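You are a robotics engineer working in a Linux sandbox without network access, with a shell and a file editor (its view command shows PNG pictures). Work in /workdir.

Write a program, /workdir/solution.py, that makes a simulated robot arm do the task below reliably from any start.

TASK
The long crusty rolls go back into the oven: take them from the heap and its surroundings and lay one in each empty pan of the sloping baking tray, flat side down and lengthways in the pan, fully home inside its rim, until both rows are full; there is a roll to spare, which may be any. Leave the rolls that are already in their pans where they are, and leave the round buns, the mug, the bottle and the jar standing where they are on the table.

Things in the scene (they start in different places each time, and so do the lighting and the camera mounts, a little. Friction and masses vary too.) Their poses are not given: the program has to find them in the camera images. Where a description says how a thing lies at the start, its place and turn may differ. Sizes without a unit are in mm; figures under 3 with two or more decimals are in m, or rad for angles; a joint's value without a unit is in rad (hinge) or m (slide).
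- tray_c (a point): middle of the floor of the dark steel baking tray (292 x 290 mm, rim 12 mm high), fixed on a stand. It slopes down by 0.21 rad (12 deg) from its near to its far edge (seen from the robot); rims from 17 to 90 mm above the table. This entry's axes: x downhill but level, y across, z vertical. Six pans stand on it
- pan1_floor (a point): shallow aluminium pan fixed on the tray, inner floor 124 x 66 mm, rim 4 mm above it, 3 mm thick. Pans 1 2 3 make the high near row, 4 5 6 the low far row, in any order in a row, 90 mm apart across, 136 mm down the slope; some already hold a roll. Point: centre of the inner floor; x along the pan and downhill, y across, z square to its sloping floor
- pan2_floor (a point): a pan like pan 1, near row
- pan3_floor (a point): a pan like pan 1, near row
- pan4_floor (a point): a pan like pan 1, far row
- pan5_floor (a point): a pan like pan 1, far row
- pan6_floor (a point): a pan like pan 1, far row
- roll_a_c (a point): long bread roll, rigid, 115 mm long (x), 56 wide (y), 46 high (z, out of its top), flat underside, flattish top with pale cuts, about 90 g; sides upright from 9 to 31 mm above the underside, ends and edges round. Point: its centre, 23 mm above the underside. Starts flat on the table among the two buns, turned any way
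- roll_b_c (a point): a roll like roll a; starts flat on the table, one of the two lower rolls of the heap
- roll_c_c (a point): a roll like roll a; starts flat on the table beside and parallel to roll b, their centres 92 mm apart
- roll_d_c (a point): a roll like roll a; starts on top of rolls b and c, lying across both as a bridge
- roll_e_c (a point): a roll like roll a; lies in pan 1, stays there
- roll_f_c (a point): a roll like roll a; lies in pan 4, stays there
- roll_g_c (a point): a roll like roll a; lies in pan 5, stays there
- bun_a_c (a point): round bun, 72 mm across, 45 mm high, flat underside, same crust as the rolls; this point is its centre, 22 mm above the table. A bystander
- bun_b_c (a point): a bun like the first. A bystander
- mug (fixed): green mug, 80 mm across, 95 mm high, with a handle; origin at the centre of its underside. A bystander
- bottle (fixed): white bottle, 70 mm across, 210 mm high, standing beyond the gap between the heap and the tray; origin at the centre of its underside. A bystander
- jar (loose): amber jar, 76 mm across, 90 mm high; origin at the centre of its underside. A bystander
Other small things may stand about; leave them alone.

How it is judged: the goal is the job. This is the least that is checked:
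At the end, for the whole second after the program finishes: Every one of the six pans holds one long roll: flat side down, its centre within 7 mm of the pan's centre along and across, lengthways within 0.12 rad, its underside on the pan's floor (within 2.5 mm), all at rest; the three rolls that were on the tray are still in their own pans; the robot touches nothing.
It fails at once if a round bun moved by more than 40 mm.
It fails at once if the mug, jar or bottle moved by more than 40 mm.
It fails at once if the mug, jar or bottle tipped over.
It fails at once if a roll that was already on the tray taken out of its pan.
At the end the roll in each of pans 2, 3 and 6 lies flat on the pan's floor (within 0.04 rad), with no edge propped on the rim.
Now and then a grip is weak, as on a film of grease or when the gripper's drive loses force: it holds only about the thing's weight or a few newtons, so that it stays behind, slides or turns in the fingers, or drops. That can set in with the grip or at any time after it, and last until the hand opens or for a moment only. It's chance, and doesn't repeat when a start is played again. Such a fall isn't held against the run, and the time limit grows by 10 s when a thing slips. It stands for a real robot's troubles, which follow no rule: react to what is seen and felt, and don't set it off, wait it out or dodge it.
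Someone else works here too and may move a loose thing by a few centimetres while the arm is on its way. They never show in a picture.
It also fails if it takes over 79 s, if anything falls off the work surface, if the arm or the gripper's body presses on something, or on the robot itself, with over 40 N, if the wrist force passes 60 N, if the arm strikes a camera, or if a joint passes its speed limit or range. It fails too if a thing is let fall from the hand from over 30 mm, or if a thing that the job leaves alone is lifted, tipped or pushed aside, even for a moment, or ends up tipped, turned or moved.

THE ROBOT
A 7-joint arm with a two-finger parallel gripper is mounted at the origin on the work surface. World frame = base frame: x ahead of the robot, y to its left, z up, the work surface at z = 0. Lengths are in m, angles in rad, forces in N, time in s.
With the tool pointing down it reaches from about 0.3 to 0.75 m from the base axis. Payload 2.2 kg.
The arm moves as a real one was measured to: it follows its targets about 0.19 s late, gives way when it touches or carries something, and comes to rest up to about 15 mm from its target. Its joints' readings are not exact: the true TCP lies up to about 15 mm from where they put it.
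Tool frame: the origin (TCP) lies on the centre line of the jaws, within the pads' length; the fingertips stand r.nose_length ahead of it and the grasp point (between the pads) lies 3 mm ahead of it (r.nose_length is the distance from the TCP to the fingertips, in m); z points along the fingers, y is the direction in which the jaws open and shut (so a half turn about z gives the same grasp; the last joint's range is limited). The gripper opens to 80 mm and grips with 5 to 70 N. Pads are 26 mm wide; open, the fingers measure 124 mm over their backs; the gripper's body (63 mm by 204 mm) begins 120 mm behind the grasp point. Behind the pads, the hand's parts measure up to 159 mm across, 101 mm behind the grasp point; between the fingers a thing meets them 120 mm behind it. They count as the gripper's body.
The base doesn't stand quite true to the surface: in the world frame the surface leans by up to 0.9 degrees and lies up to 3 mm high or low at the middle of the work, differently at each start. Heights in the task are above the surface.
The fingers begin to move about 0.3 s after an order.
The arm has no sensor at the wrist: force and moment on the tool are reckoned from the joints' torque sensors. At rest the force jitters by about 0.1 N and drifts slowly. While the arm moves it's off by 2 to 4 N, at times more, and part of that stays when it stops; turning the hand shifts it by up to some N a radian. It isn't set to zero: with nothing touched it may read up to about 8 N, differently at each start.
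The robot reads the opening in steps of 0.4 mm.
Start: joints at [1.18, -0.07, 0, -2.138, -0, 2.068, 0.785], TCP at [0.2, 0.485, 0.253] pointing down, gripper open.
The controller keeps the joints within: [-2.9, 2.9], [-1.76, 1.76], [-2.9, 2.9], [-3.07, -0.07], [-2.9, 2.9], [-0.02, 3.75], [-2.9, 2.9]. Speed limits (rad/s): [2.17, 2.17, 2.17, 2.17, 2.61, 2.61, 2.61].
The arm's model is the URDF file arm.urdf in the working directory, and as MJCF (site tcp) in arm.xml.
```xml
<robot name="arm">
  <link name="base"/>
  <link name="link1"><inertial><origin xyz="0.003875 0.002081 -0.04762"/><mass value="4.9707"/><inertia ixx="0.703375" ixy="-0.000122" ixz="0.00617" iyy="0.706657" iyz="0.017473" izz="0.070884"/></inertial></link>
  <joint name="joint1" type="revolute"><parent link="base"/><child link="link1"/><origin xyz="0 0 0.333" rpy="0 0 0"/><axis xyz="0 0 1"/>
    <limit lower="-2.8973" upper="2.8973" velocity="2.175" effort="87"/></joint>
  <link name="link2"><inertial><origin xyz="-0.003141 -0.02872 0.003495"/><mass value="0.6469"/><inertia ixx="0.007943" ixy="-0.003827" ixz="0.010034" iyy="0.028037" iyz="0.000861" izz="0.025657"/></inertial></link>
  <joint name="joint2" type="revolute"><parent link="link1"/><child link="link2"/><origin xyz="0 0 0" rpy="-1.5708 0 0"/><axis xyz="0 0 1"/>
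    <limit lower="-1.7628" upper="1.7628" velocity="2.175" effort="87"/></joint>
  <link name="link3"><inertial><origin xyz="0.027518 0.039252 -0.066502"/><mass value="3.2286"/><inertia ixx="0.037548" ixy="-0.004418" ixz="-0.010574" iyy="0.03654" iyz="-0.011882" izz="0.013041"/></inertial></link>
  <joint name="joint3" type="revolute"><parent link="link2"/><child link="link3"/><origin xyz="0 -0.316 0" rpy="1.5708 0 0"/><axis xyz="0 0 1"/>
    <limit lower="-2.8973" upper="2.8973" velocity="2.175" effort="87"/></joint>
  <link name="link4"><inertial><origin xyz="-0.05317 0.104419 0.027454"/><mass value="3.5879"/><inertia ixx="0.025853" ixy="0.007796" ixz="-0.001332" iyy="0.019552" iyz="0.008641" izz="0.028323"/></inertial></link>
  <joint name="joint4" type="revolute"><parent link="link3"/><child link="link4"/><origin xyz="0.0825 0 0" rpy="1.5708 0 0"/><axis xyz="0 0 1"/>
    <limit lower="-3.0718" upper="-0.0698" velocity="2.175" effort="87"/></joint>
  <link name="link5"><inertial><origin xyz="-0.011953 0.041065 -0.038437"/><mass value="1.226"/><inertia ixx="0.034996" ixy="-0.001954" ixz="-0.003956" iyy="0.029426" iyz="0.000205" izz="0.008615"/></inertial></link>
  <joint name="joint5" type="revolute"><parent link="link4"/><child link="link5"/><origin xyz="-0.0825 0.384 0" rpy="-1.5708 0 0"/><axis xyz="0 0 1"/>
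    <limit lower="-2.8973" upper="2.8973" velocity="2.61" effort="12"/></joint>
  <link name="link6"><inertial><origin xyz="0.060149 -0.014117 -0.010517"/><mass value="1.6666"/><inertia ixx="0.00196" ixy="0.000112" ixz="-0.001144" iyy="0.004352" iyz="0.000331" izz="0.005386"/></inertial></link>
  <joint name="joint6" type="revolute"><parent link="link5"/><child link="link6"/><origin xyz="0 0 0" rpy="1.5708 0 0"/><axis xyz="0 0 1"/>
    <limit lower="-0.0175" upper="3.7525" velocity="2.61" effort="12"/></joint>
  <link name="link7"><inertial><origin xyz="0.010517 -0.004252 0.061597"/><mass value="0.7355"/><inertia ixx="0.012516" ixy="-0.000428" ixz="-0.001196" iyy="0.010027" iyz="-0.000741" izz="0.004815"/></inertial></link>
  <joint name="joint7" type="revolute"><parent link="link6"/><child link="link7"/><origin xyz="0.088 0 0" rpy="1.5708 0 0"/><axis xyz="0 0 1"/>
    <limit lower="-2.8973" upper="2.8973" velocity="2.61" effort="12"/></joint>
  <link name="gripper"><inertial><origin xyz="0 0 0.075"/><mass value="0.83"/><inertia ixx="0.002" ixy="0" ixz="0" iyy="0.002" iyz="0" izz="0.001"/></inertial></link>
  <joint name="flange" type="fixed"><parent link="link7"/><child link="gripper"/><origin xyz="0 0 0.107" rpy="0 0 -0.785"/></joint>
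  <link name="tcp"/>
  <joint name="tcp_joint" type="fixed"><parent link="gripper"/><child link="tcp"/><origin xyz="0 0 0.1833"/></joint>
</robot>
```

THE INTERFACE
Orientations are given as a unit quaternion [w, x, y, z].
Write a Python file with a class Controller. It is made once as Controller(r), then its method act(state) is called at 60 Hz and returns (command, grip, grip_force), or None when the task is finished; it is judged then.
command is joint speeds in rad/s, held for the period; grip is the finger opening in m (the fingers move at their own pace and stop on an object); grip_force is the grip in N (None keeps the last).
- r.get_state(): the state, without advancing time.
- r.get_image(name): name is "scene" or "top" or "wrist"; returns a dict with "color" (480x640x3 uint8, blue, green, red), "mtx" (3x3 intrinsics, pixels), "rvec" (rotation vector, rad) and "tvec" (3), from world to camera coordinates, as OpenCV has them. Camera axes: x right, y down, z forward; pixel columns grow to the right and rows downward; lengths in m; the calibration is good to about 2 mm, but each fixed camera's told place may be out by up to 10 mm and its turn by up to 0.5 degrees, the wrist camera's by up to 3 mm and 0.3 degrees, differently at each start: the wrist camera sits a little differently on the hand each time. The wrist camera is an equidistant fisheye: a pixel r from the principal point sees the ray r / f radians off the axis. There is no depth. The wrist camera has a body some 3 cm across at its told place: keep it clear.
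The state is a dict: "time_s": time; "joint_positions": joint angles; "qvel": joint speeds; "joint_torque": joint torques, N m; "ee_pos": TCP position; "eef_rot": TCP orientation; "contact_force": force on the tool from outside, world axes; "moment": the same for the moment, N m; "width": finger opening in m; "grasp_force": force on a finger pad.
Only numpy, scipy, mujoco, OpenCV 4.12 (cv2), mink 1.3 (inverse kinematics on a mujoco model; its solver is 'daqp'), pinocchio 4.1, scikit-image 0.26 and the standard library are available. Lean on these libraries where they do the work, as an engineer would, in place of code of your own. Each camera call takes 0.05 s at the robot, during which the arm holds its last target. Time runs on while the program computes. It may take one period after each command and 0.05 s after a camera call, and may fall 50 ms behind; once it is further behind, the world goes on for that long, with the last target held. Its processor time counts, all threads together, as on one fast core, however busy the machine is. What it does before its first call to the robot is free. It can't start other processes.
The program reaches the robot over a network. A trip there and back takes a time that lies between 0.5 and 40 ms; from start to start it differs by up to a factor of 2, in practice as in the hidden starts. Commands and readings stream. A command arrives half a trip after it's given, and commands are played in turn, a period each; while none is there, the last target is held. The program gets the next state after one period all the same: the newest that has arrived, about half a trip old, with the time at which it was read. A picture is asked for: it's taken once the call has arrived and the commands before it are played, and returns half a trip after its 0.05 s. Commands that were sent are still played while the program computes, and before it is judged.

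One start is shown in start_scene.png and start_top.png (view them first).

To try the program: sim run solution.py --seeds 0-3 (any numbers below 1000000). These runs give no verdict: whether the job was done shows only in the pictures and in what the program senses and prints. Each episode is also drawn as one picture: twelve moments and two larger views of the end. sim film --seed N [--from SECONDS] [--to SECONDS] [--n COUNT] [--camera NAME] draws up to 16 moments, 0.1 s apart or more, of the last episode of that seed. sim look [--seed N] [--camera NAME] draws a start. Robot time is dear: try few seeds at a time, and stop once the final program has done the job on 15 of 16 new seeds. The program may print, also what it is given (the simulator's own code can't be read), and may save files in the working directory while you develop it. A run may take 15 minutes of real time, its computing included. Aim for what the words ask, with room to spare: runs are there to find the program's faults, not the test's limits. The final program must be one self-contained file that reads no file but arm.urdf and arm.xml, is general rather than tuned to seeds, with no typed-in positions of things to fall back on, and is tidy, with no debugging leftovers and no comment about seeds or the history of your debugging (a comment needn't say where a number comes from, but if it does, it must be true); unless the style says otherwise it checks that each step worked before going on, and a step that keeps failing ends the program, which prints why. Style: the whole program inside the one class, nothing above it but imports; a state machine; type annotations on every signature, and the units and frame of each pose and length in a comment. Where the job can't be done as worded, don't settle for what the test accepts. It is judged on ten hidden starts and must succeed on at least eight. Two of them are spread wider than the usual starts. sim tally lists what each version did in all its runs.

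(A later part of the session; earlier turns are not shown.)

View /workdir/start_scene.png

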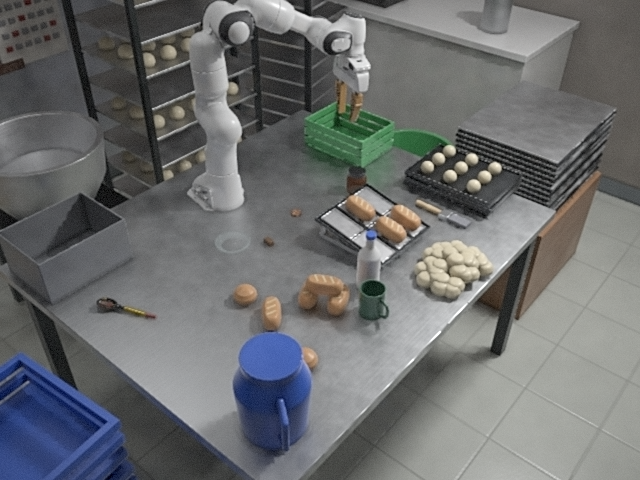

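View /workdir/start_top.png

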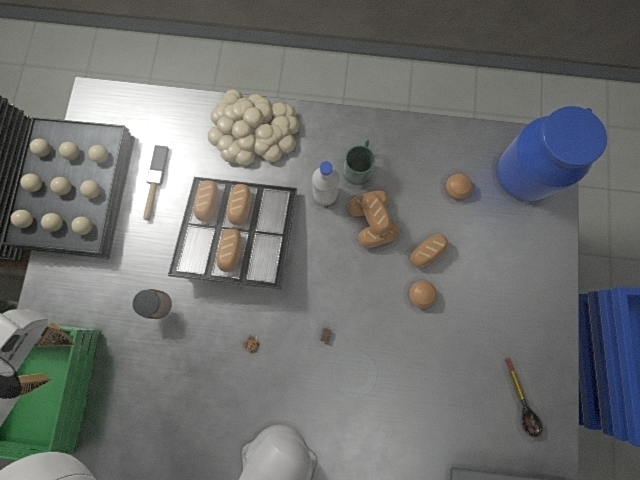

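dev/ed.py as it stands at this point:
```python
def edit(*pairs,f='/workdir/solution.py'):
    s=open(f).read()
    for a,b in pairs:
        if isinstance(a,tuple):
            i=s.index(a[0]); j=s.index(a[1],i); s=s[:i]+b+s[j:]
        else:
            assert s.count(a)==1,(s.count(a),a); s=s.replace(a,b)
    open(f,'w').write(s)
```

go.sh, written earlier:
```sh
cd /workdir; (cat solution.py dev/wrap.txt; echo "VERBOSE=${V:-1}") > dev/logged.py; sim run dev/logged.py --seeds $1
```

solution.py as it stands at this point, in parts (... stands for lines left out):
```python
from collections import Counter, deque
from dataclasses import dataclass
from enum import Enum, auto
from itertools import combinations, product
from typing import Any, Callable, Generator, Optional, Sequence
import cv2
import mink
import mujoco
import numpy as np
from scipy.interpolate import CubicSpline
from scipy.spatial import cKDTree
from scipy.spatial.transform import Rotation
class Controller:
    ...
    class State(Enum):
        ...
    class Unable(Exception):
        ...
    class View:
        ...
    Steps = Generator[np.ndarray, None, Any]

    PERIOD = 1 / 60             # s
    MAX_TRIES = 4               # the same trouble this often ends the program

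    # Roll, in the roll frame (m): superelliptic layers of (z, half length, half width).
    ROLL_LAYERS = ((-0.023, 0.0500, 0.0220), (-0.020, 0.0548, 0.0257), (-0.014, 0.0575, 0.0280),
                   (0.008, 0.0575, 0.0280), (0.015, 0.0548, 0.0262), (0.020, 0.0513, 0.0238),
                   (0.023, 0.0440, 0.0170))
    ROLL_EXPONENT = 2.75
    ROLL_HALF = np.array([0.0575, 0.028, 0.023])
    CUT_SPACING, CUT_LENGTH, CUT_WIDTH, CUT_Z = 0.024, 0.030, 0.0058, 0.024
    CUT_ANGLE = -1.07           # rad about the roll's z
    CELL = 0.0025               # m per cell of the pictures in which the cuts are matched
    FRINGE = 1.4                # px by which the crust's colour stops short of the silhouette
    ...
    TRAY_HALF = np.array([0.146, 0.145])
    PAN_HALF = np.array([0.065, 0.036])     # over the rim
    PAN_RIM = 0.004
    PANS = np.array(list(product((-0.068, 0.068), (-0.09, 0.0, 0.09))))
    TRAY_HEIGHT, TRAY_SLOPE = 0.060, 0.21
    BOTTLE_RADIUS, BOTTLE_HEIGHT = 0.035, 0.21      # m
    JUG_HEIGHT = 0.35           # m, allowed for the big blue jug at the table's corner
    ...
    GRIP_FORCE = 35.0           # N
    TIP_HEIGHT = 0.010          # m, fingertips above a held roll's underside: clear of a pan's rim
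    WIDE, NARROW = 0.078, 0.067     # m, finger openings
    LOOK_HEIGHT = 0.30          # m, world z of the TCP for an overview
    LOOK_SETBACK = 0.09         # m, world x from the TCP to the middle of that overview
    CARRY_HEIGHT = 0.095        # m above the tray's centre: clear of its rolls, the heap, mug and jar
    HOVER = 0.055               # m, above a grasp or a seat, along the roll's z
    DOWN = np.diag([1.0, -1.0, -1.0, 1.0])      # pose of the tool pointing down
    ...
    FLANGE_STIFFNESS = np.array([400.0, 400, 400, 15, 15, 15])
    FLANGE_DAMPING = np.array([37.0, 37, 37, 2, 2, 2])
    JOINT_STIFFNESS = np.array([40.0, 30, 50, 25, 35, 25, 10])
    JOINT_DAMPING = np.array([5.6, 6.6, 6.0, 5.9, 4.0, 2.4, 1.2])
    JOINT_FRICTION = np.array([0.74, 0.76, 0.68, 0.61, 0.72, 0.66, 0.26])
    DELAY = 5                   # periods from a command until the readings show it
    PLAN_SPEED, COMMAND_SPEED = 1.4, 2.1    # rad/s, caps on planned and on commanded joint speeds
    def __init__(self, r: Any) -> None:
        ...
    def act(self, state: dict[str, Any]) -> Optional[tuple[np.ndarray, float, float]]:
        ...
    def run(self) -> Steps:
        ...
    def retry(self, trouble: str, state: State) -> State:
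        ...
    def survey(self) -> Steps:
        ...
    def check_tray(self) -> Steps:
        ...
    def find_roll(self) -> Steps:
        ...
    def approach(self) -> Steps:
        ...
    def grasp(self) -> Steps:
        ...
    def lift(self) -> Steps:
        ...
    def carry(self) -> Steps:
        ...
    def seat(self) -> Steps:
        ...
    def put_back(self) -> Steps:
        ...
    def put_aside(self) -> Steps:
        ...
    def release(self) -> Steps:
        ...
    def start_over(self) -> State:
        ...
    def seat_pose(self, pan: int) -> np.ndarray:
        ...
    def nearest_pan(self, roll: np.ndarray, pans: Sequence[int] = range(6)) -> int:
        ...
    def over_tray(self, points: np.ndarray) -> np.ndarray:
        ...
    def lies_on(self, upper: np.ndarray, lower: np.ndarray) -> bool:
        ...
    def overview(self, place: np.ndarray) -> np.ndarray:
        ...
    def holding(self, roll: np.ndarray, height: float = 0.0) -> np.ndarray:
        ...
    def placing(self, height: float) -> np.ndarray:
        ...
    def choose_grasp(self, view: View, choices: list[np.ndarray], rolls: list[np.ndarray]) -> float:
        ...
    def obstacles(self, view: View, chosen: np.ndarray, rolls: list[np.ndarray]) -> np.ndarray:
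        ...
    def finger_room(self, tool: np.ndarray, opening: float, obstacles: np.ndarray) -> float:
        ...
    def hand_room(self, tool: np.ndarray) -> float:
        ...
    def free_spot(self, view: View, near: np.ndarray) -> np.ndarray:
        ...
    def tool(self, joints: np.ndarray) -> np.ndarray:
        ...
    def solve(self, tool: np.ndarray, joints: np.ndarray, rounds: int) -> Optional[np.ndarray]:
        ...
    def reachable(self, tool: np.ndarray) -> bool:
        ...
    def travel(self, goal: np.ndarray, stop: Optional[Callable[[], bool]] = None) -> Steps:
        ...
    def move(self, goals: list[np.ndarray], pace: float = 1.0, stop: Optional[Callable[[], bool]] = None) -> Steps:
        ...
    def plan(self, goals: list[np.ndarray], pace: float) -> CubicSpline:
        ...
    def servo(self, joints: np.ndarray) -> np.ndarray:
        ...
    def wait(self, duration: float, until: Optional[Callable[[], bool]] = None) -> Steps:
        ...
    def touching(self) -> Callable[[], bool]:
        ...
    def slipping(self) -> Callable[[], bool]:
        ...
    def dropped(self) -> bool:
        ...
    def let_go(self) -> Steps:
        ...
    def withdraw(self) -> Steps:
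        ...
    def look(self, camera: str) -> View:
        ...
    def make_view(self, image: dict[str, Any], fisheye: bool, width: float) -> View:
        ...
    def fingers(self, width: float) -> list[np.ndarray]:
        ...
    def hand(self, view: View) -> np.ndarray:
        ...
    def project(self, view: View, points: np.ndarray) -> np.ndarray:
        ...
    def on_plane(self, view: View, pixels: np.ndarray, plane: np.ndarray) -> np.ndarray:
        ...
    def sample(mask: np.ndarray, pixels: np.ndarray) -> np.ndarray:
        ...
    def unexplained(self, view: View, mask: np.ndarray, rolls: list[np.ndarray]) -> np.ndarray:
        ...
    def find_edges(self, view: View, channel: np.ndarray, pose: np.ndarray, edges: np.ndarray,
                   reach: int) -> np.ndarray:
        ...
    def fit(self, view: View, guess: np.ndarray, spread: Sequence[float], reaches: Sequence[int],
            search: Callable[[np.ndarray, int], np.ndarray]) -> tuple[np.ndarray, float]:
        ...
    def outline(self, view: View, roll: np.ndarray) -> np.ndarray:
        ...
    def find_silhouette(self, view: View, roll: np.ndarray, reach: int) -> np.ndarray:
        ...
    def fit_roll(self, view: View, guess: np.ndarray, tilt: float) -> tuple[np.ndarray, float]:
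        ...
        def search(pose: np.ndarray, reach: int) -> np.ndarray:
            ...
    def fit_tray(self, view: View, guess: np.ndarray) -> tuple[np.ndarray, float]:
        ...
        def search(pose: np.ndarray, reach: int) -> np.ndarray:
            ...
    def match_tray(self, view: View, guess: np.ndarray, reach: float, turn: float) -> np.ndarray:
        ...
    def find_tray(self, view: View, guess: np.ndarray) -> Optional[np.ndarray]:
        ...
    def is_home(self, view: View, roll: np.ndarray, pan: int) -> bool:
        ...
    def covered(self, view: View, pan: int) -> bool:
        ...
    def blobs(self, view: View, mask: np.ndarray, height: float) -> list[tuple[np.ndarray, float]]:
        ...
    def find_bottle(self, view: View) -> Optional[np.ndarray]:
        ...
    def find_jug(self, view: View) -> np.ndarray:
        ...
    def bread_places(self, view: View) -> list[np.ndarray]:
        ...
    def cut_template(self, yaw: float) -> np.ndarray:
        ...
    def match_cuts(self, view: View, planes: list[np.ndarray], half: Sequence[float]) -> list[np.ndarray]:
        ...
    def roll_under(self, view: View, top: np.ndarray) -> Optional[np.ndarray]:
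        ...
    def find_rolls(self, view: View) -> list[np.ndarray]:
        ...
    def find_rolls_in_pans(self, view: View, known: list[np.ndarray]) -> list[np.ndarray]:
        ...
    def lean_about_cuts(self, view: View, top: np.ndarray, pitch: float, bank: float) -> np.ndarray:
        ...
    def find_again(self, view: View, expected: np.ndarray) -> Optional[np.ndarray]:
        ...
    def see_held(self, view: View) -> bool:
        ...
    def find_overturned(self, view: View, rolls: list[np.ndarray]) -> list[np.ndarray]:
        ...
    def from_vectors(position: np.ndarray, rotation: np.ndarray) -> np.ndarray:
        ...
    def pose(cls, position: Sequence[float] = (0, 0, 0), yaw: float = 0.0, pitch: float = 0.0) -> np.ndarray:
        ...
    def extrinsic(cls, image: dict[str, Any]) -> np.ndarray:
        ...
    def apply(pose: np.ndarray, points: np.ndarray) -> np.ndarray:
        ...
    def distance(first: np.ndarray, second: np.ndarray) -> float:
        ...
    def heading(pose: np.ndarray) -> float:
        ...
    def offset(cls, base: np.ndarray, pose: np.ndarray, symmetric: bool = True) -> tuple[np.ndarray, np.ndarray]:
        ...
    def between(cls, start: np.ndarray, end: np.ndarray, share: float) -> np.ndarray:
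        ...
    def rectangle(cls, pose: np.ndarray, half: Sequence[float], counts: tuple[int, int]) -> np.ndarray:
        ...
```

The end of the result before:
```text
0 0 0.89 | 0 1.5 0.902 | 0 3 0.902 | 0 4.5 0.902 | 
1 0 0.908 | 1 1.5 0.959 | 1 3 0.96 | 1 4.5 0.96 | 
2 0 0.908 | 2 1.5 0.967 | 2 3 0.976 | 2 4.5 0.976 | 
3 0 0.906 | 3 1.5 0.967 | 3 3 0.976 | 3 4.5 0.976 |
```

```bash
cd /workdir/dev; python - <<'E'
from ed import edit
edit(("(0.015, 0.0548, 0.0262), (0.020, 0.0513, 0.0238)","(0.015, 0.0530, 0.0262), (0.020, 0.0485, 0.0238)"),("(0.023, 0.0440, 0.0170)","(0.023, 0.0420, 0.0170)"))
E
export OMP_NUM_THREADS=1; cd ..; python dev/reg.py
```

```bash
cd /workdir; V=0 sh dev/go.sh 7,11,14,15 | grep -v drawn
```

```text
623_8831.pkl 
 T0.99 z62 2/3 home2 F75/0,31/1 (0.30s) a94 g96 l99 s99/100TX7TX7z57 s98/100TX6z10 s98/100z-0 
 T0.99 z62 4/4 home4 F28/2,28/1,31/1 (0.29s) a99 g95 l97 s99/99z56 s99/100TX17TX9z9 s99/99TX9TX9z-1 
 T1.00 z62 5/5 home5 F31/2,29/2 (0.34s) a100 F23/1,23/1 (0.33s) a98 g96 l98 s99/100z56 s100/100TX9z9 s99/100z-1 
 T1.00 z62 6/6 home6
07_11160.pkl 
 T0.99 z62 3/3 home3 F71/1,28/1 (0.29s) a98 g98 l98 s98/97z54 s100/99z10 s98/96z-0 
 T0.99 z62 4/4 home4 F26/2,27/1,25/2 (0.28s) a100 g98 l97 s94/92z56 s97/92TX15TX22z10 s97/95TX9TX15z-1 
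 T0.99 z63 5/5 home5 F26/1,24/1 (0.34s) a100 g98 l97 s98/98z57 s98/98TX5TX5z9 s100/100TX5z-0 
 T1.00 z63 6/6 home6
07_11161.pkl 
 T0.99 z62 3/3 home3 F73/1 (0.29s) a98 g97 l99 s98/100TX8z53 s100/100z13 s99/100z1 
 T0.97 z62 4/4 home4 F27/2,26/2,23/1 (0.29s) a98 g97 l94 s96/97z56 s96/100TX5TX12z10 s96/98TX13z-1 
 T0.99 z61 5/5 home5 F25/2,28/1 (0.33s) a100 g98 l97 s97/97z57 s98/96TX20TX25z10 s97/96TX10z0 
 T0.98 z62 6/6 home6
07_11162.pkl 
 T0.99 z61 3/3 home3 F74/0,30/2 (0.30s) a97 g95 l98 s99/95z56 s98/97TX10TX8z9 s98/99z-1 
 T0.99 z61 4/4 home4 F27/1,29/0,29/1 (0.29s) a98 g93 l96N s95/95z56 s93/98z14 s95/99TX6z-1 
 T1.00 z61 5/5 home5 F31/1,28/1 (0.34s) a100 g97 l99 s96/96z56 s95/96TX25TX25z9 s95/96TX9z-1 
 T1.00 z61 6/6 home6
07_11164.pkl 
 T0.98 z62 3/3 home3 F69/0,25/1 (0.31s) a97 g98 l99 s97/100z55 s96/100z8 s96/100z-1 
 T1.00 z62 4/4 home4 F24/1,23/1,24/1 (0.33s) a100 g95 l96 s99/100TX6z56 s99/100z9 s100/100TX6TX6z-1 
 T1.00 z62 5/5 home5 F24/1,25/2 (0.33s) a99 g95 l98 s93/94z57 s99/95z10 s92/95z-1 
 T1.00 z62 6/6 home6
79_19644.pkl 
 T0.96 z62 3/3 home3 F75/1,29/2 (0.32s) a96 g89 l100 s98/100z48 s99/99z13 s96/100z10 s99/100TX4z-1 
 T0.97 z61 4/4 home4 F26/2,28/3,30/1 (0.33s) a99 g95 l98 s99/92z58 s98/96z9 s99/99TX7z0 
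 T0.96 z61 5/5 home5 F28/2,28/1 (0.33s) a99 g96 l97 s95/90z58 s96/91TX4z9 s98/93z-1 
 T0.96 z61 6/6 home6
79_19645.pkl 
 T0.98 z66 3/3 home3 F78/0,30/1 (0.31s) a99 g94 l99 a94 g96 l98 s98/99z56 s98/100TX34TX13z9 s96/100TX13z-0 
 T0.99 z66 4/4 home4 F32/2,33/1,31/1 (0.33s) a96 g98 l97 s95/97z57 s97/98TX9z10 s97/97z-0 
 T0.99 z66 5/5 home5 F33/1,32/1 (0.33s) a97 g93 l94 s99/94z58 s100/100TX5z9 s99/100z-0 
 T1.00 z66 6/6 home6
79_19646.pkl 
 T0.99 z65 3/3 home0 F74/0,26/1 (0.31s) a98 g95 l96 s97/96z55 s93/98TX23TX23z9 s89/98z-1 
 T1.00 z66 4/4 home4 F29/1,25/1,25/1 (0.31s) a98 g97 l97 s98/96z58 s97/93TX7TX9z11 s98/93TX9TX4z-1 
 T1.00 z66 5/5 home5 F29/0,27/1 (0.32s) a100 g99 l98 s99/89z59 s97/86z10 s96/90TX5z-0 
 T1.00 z66 6/6 home5 a100 
 T1.00 z66 6/6 home5 a100 g99 l97 s98/89z57 s100/89z9 s99/88z-1 s98/89z1 s99/88z-1 s99/90TX24z1 s98/91z-1 s98/90TX5TX11z1 
 T0.99 z66 6/6 home5
79_19648.pkl 
 T1.00 z60 3/3 home3 F74/0,33/2 (0.33s) a96 g94 l96 s96N/100z59 s99/100z12 s95/100z-1 
 T1.00 z60 4/4 home4 F27/2,30/1,31/2 (0.32s) a100 F27/2,30/0,31/1 (0.33s) a98 g97 l97 s96/98z56 s97/99z8 s94/99TX9z-1 
 T1.00 z60 5/5 home5 F28/0,29/2 (0.31s) a100 g100 l98 s95/91z57 s95/91TX9z9 s96/91TX9z-1 
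 T0.99 z61 6/6 home6
39_26159.pkl 
 T1.00 z63 3/3 home3 F29/0,73/0 (0.36s) a98 g98 l99 s100/100TX7z53 s99/100z9 s99/100z-1 
 T1.00 z62 4/4 home4 F29/0,29/1,27/1 (0.33s) a100 g98 l100 s99/97TX22z57 s98/100TX7z9 s100/100TX5TX5z-1 
 T1.00 z62 5/5 home5 F30/0,28/0 (0.33s) a100 g100 l99 s100/94z57 s98/94TX9TX35z10 s97/92TX4z-1 
 T1.00 z62 6/6 home6
40_26162.pkl 
 T1.00 z55 3/3 home3 F68/17,31/2 (0.34s) a94 g95 l99 s97/97z56 s97/97z10 s98/98z-1 
 T1.00 z55 4/4 home4 F23/2,23/2,29/2 (0.33s) a98 a98 g95 l92 s94/97z55 s96/97z10 s95/98TX18z-0 
 T1.00 z55 5/5 home5 F29/2,20/2 (0.33s) a96 F30/2,21/2 (0.33s) a98 F30/2,20/1 (0.33s) a96 F30/1,20/2 (0.31s) a96
40_26167.pkl 
 T1.00 z66 3/3 home0 F76/1,32/2 (0.31s) a99 g95 l98 s94/100z56 s99/100TX9z11 s95/100z-1 
 T0.99 z63 4/4 home4 F27/2,32/2,31/2 (0.32s) a99 g96 l98 s96/98z57 s98/95z11 s93/97z-1 
 T0.99 z63 5/5 home5 F29/2,33/1 (0.33s) a100 g97 l99 s99/98TX5z58 s96/98TX4TX5z10 s95/98TX4z-1 
 T0.99 z63 6/6 home6
56_27936.pkl 
 T0.99 z64 3/3 home3 F74/1,30/1 (0.34s) a96 g95 l95 s95/99TX11z51 s94/100z11 s97/100z-1 
 T0.99 z63 4/4 home4 F28/1,30/1,24/1 (0.31s) a99 g97 l97 s96/95z57 s98/96TX9z5 s97/97z-1 
 T1.00 z63 5/5 home5 F30/1,24/1 (0.32s) a99 g92 l95 s95/98z58 s97/95TX5z8 s97/93TX5z-1 
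 T1.00 z63 6/6 home6
```

```text
seed 7: ran (46.91 s, 2.47 s of it while the program computed)
  peaks (forces smoothed over 0.04 s; joint_speed as a share of its limit): {'wrist_N': 6.12, 'joint_speed': 0.64}
  printed:
    All six pans are full after 44.9 s
    run_1799220337_5851
     end 0 [ 0.9 -1.6 -1.4] [-0.   1.3  0.5] 1.0 end 1 [ 0.5 -0.3  2.6] [ 0.   1.  -0.5] 0.99 end 3 [ 2.5 -1.8 -3.9] [-0.3 -0.9  1. ] 1.0
seed 11: ran (48.53 s, 2.62 s of it while the program computed)
  peaks (forces smoothed over 0.04 s; joint_speed as a share of its limit): {'wrist_N': 4.73, 'joint_speed': 0.61}
  printed:
    36.1 s: the roll slipped as it was lifted
    All six pans are full after 46.5 s
    run_1799220337_5856
     end 0 [ 0.8 -0.8 -1.7] [ 0.8 -0.2  0.6] 1.0 end 1 [-0.  -0.5  1.9] [ 1.1  1.4 -0.4] 1.0 end 4 [ 0.4 -0.3  0.1] [0.1 0.4 0.4] 0.97
    WEAK 35.85 36.05 13
seed 14: ran (49.26 s, 2.64 s of it while the program computed)
  peaks (forces smoothed over 0.04 s; joint_speed as a share of its limit): {'wrist_N': 5.62, 'joint_speed': 0.67}
  printed:
    36.8 s: the roll slipped as it was lifted
    All six pans are full after 47.3 s
    run_1799220337_5852
     end 1 [ 0.2 -0.2  1.3] [ 1.3  1.  -0.6] 1.0 end 2 [ 0.3 -0.9  0.6] [-1.3  0.3 -0.8] 1.0 end 5 [ 0.1 -0.5  0.4] [-0.4 -0.9 -1.5] 0.98
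    WEAK 36.6333 36.8167 12
seed 15: ran (45.41 s, 2.68 s of it while the program computed)
  peaks (forces smoothed over 0.04 s; joint_speed as a share of its limit): {'wrist_N': 27.41, 'joint_speed': 0.67}
  printed:
    All six pans are full after 43.5 s
    run_1799220337_5853
     end 1 [ 0.4 -0.1 -1.3] [ 1.7 -0.  -0.5] 1.0 end 2 [ 0.1 -0.8 -0.2] [-0.7  1.   0.1] 1.0 end 5 [ 0.4 -0.6 -1.4] [-1.5 -0.5 -1.2] 0.96
4 run
```

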